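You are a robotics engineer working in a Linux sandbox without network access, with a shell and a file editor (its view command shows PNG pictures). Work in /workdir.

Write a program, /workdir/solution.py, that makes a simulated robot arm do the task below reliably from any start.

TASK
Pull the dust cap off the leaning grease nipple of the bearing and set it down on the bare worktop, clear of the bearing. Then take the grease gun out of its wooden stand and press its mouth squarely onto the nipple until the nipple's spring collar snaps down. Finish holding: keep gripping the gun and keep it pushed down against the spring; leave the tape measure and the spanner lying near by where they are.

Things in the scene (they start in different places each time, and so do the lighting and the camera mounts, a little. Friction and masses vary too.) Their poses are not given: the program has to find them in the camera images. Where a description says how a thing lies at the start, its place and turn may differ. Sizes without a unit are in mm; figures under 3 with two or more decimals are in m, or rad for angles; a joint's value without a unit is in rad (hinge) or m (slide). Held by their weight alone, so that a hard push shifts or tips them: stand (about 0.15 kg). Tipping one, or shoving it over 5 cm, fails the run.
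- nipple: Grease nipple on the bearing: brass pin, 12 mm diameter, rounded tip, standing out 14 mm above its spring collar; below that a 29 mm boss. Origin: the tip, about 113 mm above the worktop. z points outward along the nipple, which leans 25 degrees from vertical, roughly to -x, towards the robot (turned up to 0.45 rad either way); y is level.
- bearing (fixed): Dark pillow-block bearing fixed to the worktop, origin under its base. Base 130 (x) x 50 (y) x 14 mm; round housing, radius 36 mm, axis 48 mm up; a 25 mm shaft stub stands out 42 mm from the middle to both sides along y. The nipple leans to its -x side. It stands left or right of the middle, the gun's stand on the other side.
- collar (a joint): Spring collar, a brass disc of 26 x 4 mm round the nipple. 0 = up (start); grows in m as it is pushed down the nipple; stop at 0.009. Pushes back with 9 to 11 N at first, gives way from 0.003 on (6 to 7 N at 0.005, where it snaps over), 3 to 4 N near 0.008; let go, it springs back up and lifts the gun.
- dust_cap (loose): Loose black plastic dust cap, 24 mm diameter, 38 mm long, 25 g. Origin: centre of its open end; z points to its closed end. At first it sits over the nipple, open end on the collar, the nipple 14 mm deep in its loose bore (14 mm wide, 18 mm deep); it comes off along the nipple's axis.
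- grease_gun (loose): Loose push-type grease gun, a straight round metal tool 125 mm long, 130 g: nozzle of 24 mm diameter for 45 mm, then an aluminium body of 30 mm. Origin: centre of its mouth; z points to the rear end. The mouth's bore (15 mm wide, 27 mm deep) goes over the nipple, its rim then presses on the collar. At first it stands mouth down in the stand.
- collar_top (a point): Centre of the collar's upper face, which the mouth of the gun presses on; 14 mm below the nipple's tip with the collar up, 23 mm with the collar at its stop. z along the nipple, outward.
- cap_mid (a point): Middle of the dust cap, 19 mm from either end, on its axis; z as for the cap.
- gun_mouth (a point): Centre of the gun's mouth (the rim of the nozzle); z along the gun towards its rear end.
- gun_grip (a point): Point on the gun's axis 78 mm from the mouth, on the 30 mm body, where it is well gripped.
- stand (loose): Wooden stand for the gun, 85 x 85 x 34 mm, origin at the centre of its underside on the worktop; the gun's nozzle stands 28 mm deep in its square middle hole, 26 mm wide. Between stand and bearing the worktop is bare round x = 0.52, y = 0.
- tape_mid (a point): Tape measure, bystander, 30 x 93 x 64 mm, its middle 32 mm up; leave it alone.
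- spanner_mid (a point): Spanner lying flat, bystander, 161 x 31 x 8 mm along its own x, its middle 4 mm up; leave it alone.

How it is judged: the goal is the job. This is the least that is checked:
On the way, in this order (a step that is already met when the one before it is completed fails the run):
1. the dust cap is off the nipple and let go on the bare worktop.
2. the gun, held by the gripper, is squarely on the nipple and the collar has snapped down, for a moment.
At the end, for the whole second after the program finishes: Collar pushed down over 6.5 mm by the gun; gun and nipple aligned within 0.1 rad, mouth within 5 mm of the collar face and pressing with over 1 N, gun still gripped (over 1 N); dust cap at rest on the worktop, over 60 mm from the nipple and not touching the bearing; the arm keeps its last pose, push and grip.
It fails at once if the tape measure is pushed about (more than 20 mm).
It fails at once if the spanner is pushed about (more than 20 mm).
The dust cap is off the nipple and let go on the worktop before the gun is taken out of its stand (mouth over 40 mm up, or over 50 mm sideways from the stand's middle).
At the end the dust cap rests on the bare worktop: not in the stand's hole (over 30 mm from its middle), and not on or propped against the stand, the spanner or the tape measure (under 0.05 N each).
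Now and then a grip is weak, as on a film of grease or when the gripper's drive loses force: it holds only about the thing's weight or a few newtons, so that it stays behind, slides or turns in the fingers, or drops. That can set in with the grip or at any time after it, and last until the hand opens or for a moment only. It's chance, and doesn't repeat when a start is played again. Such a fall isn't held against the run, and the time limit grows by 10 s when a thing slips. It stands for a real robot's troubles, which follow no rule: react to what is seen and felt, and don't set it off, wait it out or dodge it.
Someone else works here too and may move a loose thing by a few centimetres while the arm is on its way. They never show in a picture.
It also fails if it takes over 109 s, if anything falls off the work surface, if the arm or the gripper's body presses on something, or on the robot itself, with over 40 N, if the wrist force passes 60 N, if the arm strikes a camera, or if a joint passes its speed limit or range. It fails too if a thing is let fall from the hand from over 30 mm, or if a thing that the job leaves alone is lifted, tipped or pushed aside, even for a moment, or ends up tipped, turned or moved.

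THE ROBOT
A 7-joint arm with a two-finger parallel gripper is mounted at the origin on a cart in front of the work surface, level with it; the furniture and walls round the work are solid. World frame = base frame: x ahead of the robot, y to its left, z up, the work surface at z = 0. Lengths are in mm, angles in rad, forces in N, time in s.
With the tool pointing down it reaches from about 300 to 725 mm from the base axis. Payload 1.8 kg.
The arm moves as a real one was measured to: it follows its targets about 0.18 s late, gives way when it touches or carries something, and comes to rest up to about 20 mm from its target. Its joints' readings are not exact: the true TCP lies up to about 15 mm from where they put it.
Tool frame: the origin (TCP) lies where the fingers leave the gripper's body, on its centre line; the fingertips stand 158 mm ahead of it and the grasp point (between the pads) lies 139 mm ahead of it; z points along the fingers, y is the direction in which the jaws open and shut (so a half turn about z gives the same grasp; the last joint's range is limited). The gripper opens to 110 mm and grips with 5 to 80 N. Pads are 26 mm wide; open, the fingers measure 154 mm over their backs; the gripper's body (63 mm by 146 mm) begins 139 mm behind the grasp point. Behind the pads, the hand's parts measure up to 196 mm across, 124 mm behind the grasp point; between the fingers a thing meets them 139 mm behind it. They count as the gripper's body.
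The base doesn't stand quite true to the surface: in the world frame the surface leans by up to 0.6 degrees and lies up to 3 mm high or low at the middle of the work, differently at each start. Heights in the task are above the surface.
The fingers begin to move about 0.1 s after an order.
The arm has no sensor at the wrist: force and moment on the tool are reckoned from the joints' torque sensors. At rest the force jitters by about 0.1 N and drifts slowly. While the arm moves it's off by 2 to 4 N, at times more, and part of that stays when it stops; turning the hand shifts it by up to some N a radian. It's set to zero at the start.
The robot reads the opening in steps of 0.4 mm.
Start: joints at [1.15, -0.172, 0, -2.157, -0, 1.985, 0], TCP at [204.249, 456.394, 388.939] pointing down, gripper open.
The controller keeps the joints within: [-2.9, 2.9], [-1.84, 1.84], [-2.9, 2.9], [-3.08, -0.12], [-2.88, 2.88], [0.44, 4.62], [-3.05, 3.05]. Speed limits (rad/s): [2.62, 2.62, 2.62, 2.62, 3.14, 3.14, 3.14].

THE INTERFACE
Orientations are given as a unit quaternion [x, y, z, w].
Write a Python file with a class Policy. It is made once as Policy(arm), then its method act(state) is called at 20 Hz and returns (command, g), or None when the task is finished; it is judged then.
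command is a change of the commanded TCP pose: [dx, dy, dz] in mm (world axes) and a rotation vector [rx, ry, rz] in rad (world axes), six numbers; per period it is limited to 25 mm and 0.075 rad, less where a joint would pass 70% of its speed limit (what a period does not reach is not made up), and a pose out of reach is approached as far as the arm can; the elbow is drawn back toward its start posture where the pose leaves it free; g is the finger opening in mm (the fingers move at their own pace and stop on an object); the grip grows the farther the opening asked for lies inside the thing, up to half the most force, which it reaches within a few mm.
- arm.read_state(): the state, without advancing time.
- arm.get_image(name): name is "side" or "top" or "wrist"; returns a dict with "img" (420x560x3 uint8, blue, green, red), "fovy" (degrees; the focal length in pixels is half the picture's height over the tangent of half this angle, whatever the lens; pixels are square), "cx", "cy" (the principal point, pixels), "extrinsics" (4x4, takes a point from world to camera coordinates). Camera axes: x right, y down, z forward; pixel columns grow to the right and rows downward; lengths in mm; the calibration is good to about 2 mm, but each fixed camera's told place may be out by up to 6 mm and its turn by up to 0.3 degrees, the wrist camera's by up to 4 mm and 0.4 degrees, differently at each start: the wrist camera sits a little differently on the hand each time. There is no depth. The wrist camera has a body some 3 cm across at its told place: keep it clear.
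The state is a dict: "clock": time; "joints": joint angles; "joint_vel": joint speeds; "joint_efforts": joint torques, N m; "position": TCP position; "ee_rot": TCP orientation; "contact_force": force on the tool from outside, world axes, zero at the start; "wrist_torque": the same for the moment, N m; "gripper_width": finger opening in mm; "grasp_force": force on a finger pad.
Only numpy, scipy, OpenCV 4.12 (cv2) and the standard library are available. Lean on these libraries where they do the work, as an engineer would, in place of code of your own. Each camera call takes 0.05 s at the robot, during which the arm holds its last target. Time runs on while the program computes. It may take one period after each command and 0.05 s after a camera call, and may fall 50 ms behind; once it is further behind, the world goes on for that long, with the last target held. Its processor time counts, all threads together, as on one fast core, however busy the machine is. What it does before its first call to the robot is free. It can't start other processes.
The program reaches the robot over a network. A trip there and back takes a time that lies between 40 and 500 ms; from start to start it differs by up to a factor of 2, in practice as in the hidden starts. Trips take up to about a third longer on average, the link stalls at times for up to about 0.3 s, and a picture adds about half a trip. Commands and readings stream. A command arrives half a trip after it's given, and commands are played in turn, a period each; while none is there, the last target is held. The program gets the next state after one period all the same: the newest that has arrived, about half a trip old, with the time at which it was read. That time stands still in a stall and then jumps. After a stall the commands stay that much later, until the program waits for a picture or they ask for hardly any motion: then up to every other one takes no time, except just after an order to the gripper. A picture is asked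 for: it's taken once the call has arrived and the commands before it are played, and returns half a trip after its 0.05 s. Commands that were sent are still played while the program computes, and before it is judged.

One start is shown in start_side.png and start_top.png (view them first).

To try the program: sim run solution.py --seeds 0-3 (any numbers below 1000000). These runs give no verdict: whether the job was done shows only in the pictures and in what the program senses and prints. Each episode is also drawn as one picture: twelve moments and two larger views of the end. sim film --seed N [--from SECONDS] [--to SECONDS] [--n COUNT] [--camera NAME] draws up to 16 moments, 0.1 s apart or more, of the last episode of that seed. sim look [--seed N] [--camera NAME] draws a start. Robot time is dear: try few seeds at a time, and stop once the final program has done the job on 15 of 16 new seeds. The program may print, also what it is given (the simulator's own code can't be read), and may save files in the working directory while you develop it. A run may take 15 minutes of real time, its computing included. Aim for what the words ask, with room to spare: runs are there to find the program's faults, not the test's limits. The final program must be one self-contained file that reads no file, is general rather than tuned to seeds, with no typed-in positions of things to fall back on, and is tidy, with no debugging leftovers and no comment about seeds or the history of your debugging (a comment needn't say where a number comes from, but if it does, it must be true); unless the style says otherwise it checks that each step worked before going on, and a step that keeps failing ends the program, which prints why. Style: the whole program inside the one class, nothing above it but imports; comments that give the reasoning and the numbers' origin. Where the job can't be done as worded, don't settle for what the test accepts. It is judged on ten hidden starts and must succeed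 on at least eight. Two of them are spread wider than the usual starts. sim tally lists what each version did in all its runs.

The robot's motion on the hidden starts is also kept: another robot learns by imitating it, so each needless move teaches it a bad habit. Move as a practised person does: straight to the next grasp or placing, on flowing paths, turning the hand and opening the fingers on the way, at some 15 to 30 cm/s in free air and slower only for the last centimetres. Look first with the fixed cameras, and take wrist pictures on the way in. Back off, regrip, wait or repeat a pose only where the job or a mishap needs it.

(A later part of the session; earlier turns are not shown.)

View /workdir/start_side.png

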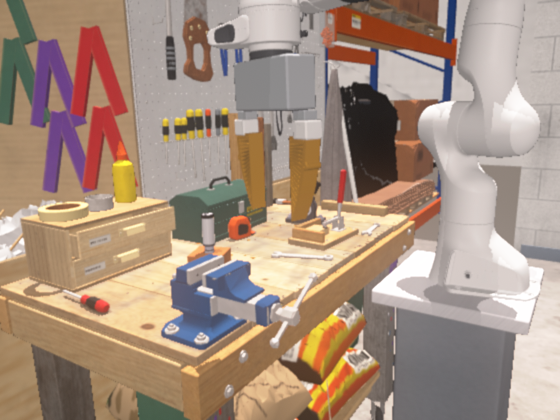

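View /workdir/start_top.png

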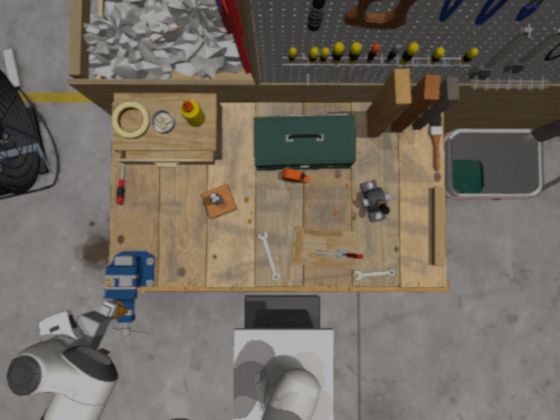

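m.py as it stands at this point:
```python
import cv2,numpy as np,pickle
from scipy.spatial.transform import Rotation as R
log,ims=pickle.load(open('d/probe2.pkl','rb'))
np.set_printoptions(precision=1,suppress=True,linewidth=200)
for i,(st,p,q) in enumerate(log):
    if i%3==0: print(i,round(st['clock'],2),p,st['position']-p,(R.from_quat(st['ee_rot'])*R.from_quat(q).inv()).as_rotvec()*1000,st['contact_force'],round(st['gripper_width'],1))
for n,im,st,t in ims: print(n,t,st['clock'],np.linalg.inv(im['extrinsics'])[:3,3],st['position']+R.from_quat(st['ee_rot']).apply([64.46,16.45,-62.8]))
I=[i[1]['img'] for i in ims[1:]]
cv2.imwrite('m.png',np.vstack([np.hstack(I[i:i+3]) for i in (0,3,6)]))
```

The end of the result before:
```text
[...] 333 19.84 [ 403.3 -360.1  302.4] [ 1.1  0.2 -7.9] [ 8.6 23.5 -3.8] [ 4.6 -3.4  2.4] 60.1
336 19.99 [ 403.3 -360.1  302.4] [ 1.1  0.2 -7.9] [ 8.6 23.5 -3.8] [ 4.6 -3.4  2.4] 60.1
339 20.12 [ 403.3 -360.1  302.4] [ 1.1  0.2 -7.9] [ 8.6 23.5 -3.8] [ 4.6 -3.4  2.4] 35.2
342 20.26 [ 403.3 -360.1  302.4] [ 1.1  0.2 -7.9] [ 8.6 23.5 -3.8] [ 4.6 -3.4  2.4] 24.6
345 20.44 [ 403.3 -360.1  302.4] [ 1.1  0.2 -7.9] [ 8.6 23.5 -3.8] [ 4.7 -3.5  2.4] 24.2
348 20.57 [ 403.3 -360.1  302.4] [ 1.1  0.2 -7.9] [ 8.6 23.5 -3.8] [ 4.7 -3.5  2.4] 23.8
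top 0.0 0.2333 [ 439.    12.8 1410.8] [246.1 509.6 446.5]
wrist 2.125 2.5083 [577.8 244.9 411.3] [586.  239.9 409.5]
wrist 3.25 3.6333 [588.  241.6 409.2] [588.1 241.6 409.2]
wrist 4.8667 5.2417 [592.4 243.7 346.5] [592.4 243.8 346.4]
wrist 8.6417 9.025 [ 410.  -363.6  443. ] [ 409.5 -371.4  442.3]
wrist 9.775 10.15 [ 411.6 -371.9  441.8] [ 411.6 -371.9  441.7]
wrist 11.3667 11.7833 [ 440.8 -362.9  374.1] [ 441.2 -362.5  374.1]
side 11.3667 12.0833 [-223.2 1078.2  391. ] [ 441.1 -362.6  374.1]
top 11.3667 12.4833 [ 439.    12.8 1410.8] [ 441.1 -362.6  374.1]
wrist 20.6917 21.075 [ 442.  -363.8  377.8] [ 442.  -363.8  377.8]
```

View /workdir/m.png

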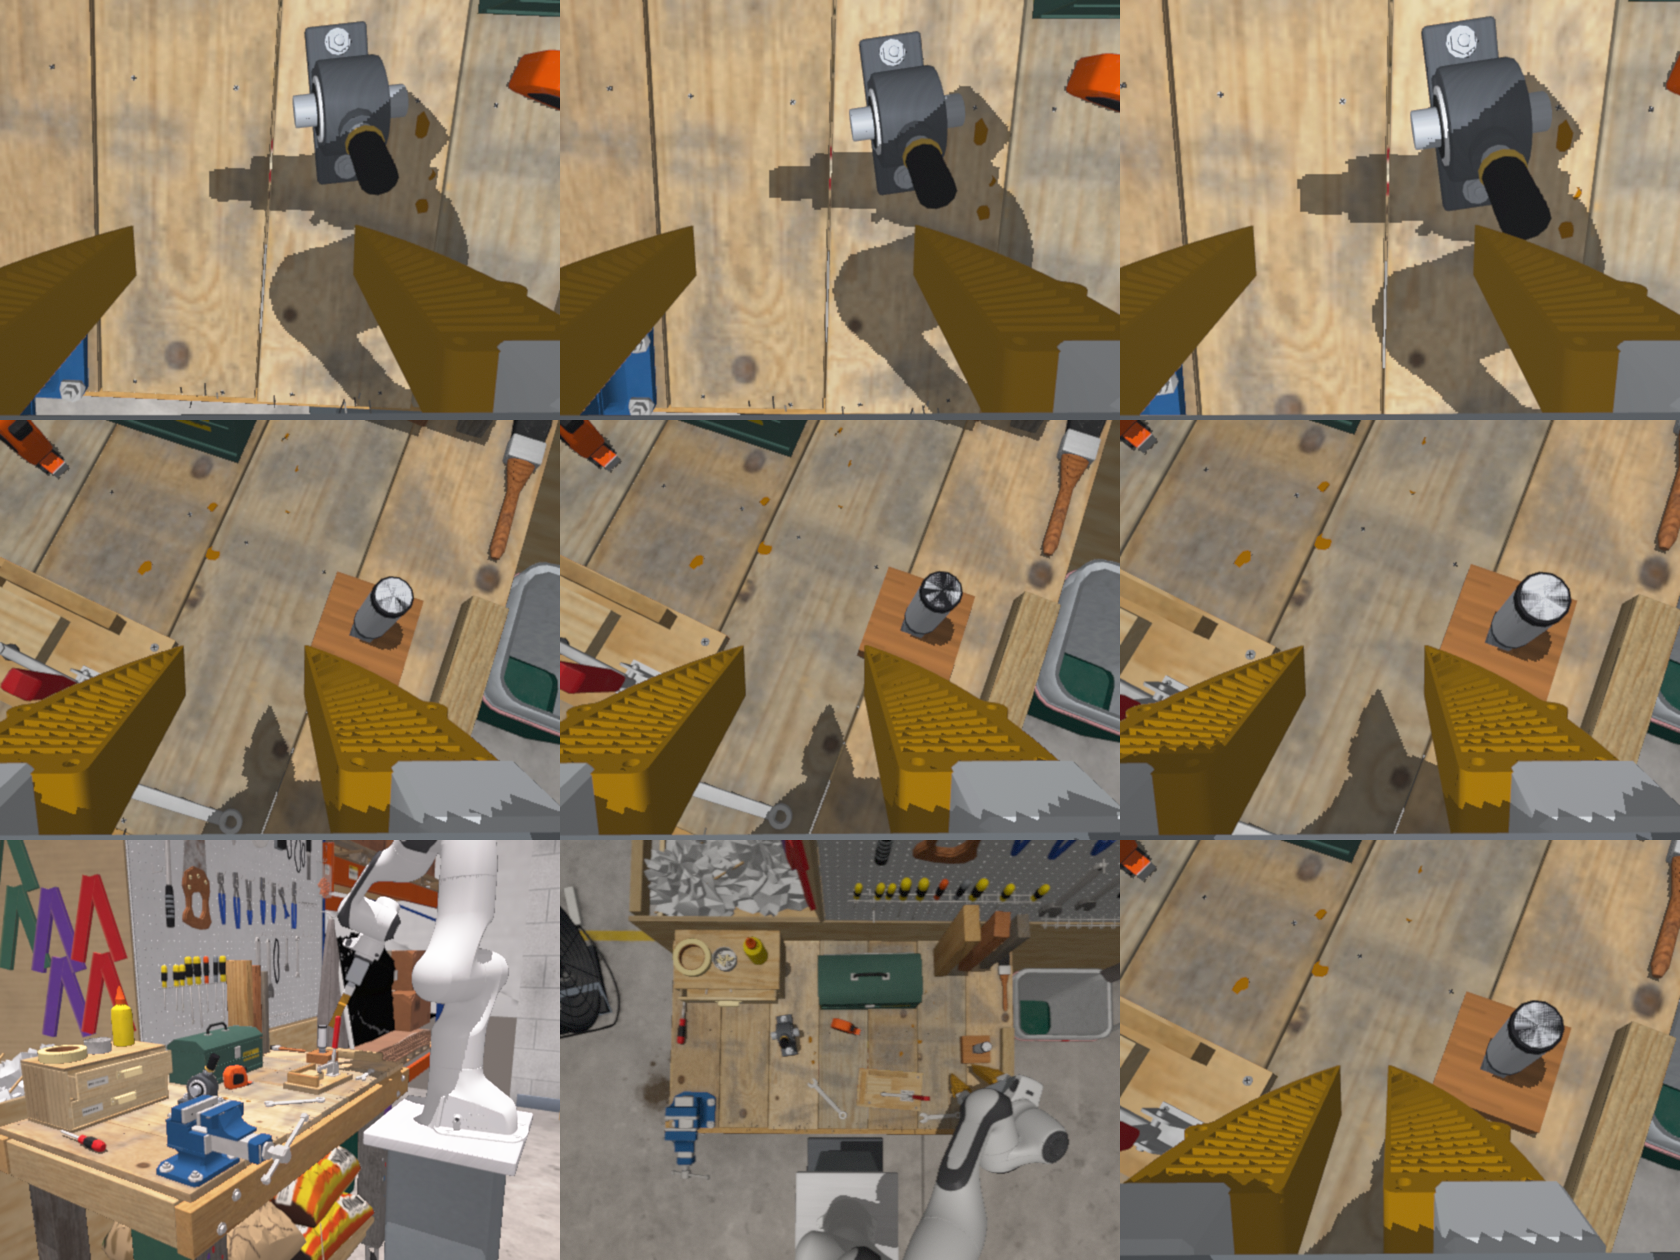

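```bash
cd /workdir; cat > m.py <<'E'
import cv2,numpy as np,pickle
log,ims=pickle.load(open('d/probe2.pkl','rb'))
a=ims[3][1]['img'][5:245,270:490]; b=ims[6][1]['img'][100:340,280:500]
cv2.imwrite('m.png',cv2.resize(np.hstack([a,b]),None,fx=4,fy=4,interpolation=cv2.INTER_CUBIC))
print({k:v for k,v in ims[3][1].items() if k!='img'})
E
python3 m.py
```

View /workdir/m.png

```text
{'fovy': 49.448135023800674, 'cx': 274.50890933594, 'cy': 204.45668922898645, 'extrinsics': array([[ 2.04987062e-02, -9.99593726e-01,  1.98036964e-02,
         2.24622237e+02],
       [-9.76782557e-01, -1.57981404e-02,  2.13649843e-01,
         5.08503427e+02],
       [-2.13250181e-01, -2.37234505e-02, -9.76709557e-01,
         4.70550700e+02],
       [ 0.00000000e+00,  0.00000000e+00,  0.00000000e+00,
         1.00000000e+00]])}
```

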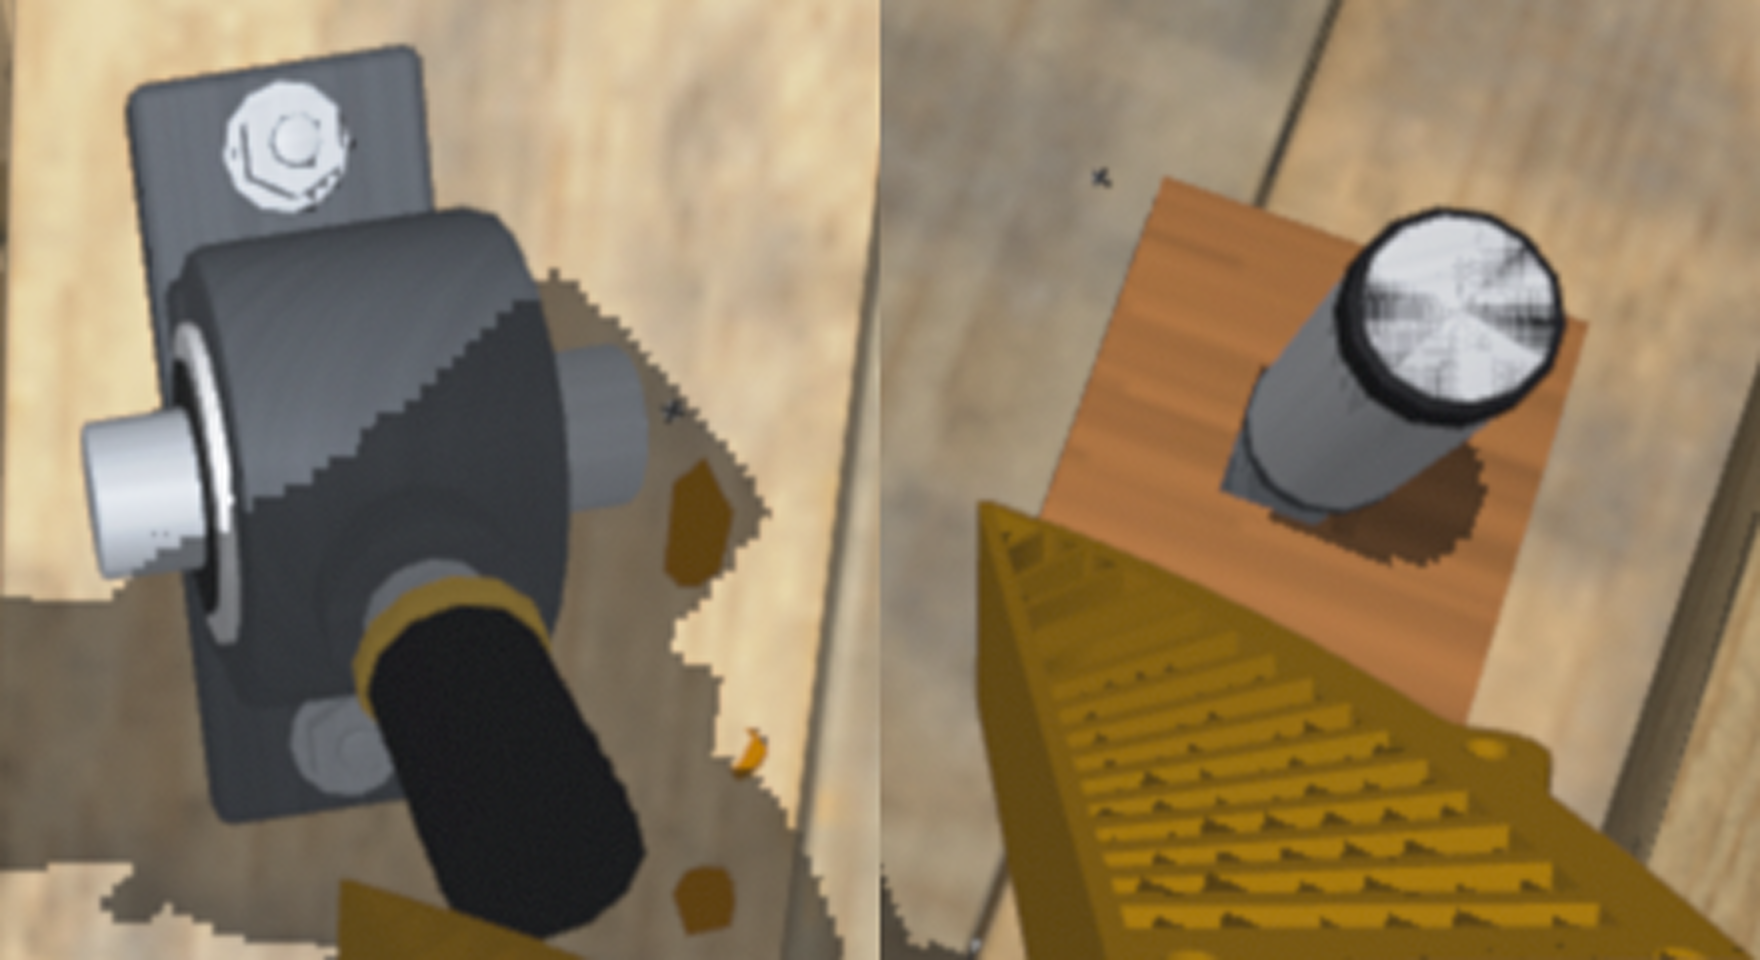

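```bash
cd /workdir; for s in 3 4 5 6 7 8 9 10 11 12 13 14; do sim look --seed $s --camera wrist; done | tail -1
cat > m.py <<'E'
import cv2,numpy as np,pickle,glob
log,ims=pickle.load(open('d/probe2.pkl','rb'))
def ab(im):
    L=np.log(im.astype(np.float32)+6); return L[...,2]-L[...,1],L[...,1]-L[...,0],L.mean(2)
rows=[]
for im in (ims[3][1]['img'],ims[6][1]['img'],cv2.imread('pics/look_7.png'),cv2.imread('pics/look_12.png')):
    a,b,l=ab(im)
    rows.append(np.hstack([cv2.applyColorMap(np.clip(x,0,255).astype(np.uint8),cv2.COLORMAP_TURBO) for x in ((a+.1)*300,(b+.2)*200,(a+b+.2)*255)]))
cv2.imwrite('m.png',np.vstack(rows))
for i in range(16,28):
    im=cv2.imread(f'pics/look_{i}.png');a,b,l=ab(im);m=(b>.9)&(l<4.6)
    m=cv2.morphologyEx(m.astype(np.uint8),cv2.MORPH_OPEN,np.ones((2,2)))
    o=[]
    for s in (np.s_[200:300,100:170],np.s_[200:300,330:365]):
        v,u=np.nonzero(m[s]);o+=[v.min()+200,u.min()+s[1].start,u.max()+s[1].start]
    print(o[0],o[2],o[3],o[4],im[300,30],im[300,400])
for i in range(4,16):
    im=cv2.imread(f'pics/look_{i}.png')[170:260,140:420];a,b,l=ab(im);print(np.percentile(a,[5,50,90,98.5]).round(2),np.percentile(b,[1,10,50,95]).round(2),np.median(l).round(2))
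E
python3 m.py
```

View /workdir/m.png

```text
picture: /workdir/pics/look_27.png
224 132 223 355 [23 65 89] [25 68 90]
Traceback (most recent call last):
  File "/workdir/m.py", line 15, in <module>
    v,u=np.nonzero(m[s]);o+=[v.min()+200,u.min()+s[1].start,u.max()+s[1].start]
                             ~~~~~^^
ValueError: zero-size array to reduction operation minimum which has no identity
```

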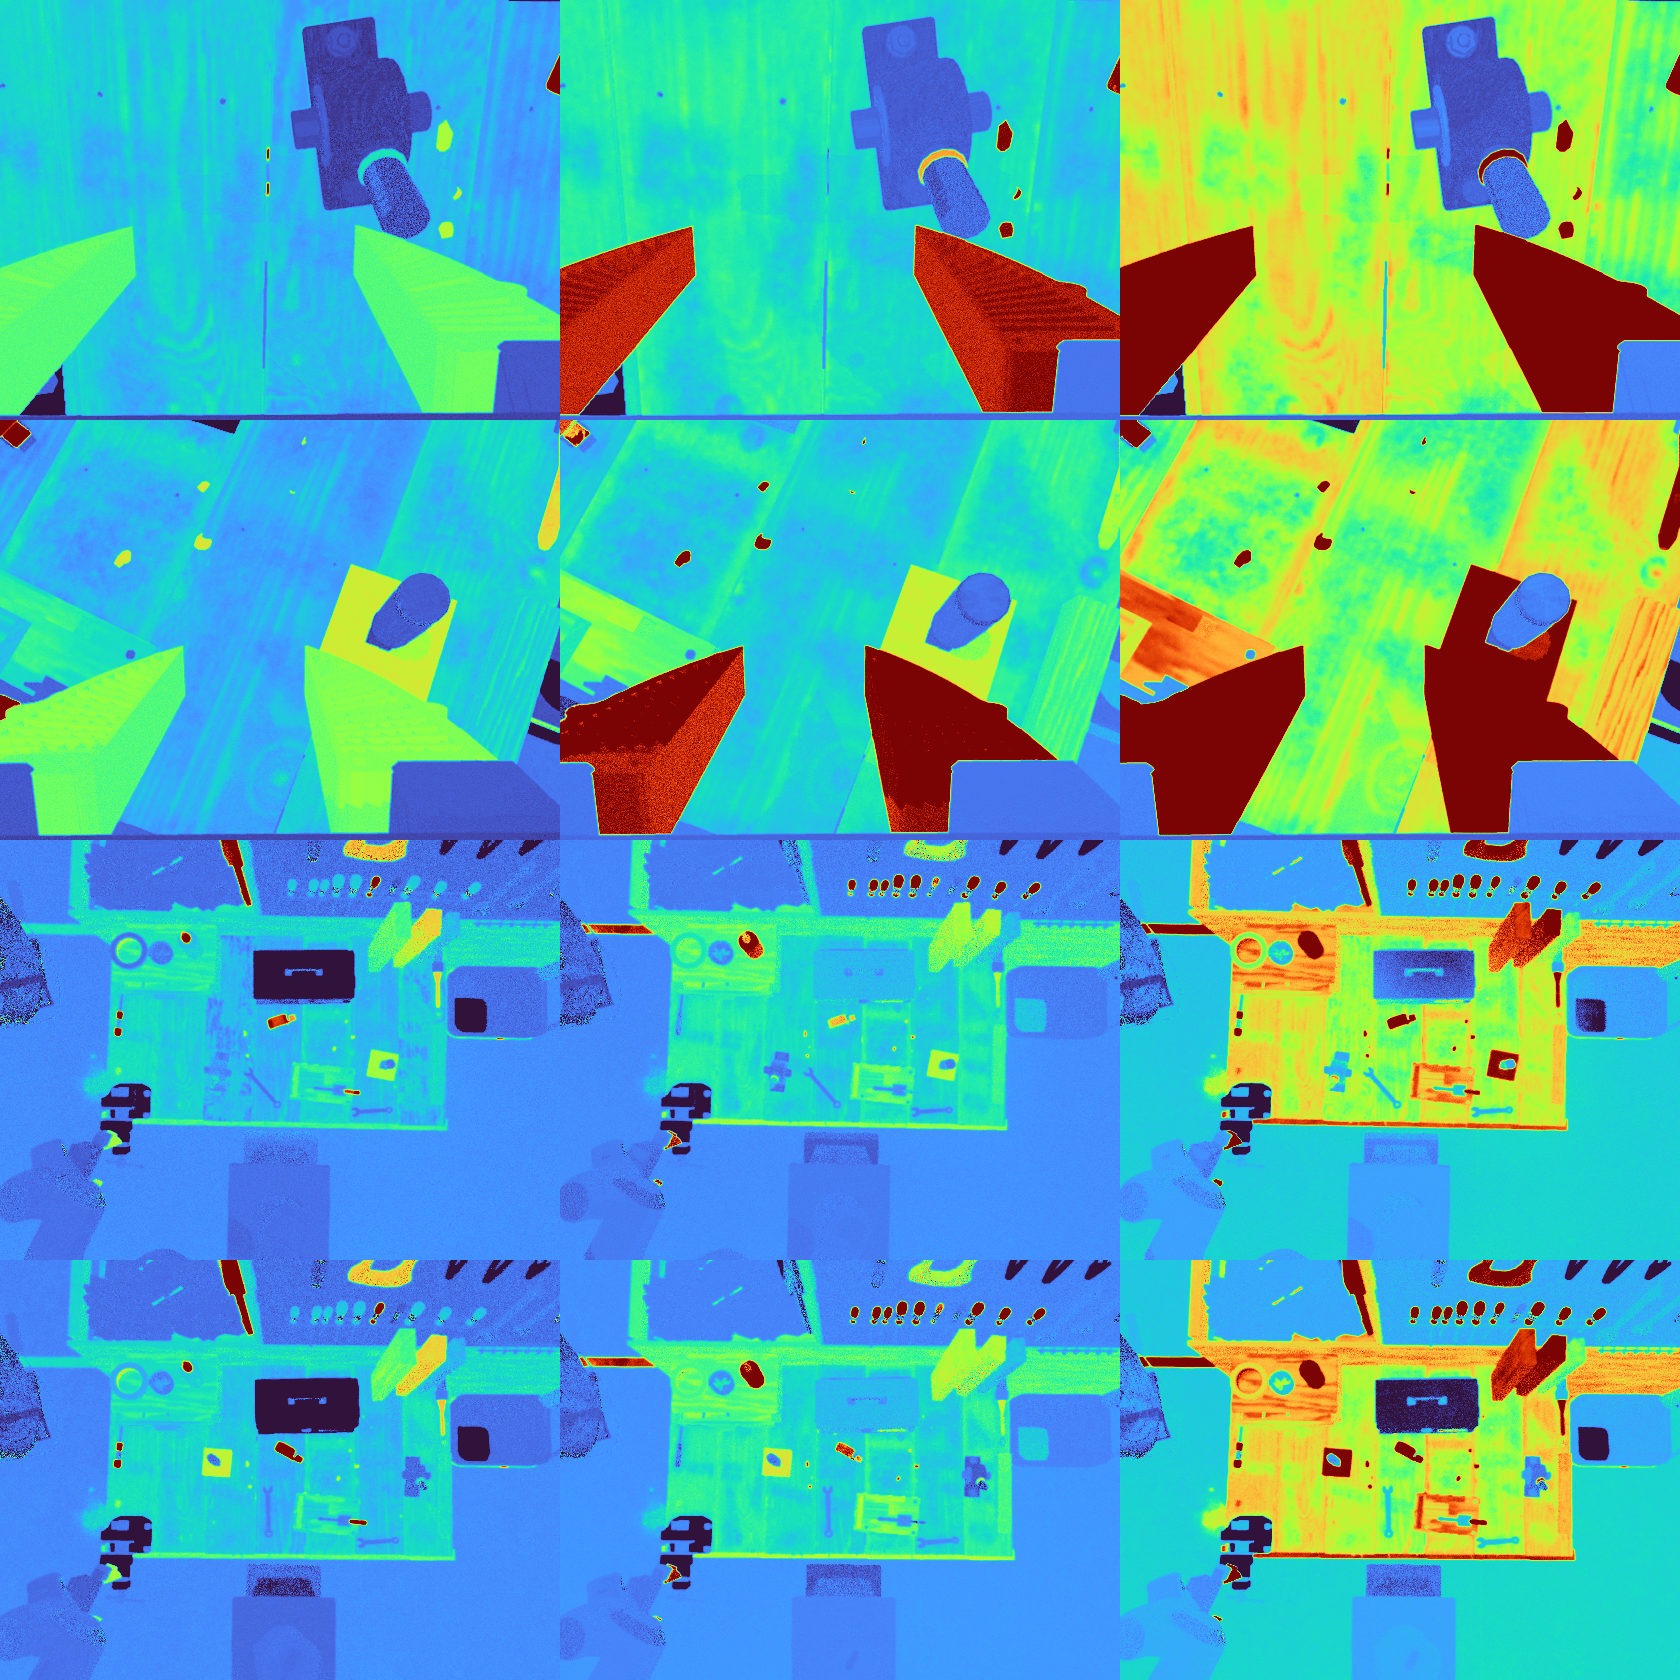

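```bash
cd /workdir; cat > m.py <<'E'
import cv2,numpy as np,pickle,glob
def ab(im):
    L=np.log(im.astype(np.float32)+6); return L[...,2]-L[...,1],L[...,1]-L[...,0],L.mean(2)
I=[cv2.imread(f'pics/look_{i}.png') for i in range(16,28)]
for im in I:
    a,b,l=ab(im);print(im[300,30],im[300,400],a[295:305,395:405].mean().round(2),b[295:305,395:405].mean().round(2))
cv2.imwrite('m.png',np.vstack([np.hstack(I[i:i+3]) for i in range(0,12,3)]))
for i in range(4,16):
    im=cv2.imread(f'pics/look_{i}.png')[170:260,140:420];a,b,l=ab(im);print(np.percentile(a,[5,50,90,98.5]).round(2),np.percentile(b,[1,10,50,95]).round(2),np.median(l).round(2))
E
python3 m.py
```

View /workdir/m.png

```text
[23 65 89] [25 68 90] 0.26 0.94
[15 53 71] [29 57 75] 0.25 0.59
[20 55 74] [21 54 73] 0.27 0.84
[18 59 79] [15 56 75] 0.27 1.02
[16 52 68] [19 51 68] 0.28 0.86
[19 55 78] [22 55 79] 0.32 0.9
[20 56 76] [34 64 82] 0.24 0.54
[12 63 85] [17 67 93] 0.3 1.14
[ 10 144 206] [20 58 78] 0.28 0.93
[23 64 85] [21 61 81] 0.26 0.93
[22 71 94] [33 72 94] 0.25 0.71
[20 67 91] [33 62 81] 0.25 0.54
[0.07 0.13 0.18 0.37] [-0.06  0.13  0.2   0.37] 4.83
[0.03 0.12 0.16 0.37] [-0.02  0.15  0.21  0.37] 4.93
[0.04 0.14 0.19 0.4 ] [-0.03  0.17  0.23  0.36] 4.9
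[0.06 0.13 0.19 0.34] [-0.03  0.14  0.2   0.35] 4.79
[0.07 0.14 0.19 0.39] [-0.05  0.15  0.22  0.39] 4.77
[0.04 0.14 0.19 0.41] [-0.02  0.19  0.25  0.36] 4.93
[0.05 0.13 0.18 0.4 ] [-0.09  0.15  0.22  0.4 ] 4.86
[0.09 0.15 0.19 0.38] [-0.02  0.15  0.22  0.38] 4.84
[0.05 0.14 0.18 0.38] [-0.06  0.14  0.21  0.39] 4.77
[0.06 0.12 0.17 0.38] [-0.05  0.14  0.21  0.38] 4.87
[0.06 0.12 0.17 0.35] [-0.03  0.15  0.21  0.38] 4.81
[0.08 0.14 0.19 0.41] [-0.03  0.15  0.22  0.39] 4.84
```

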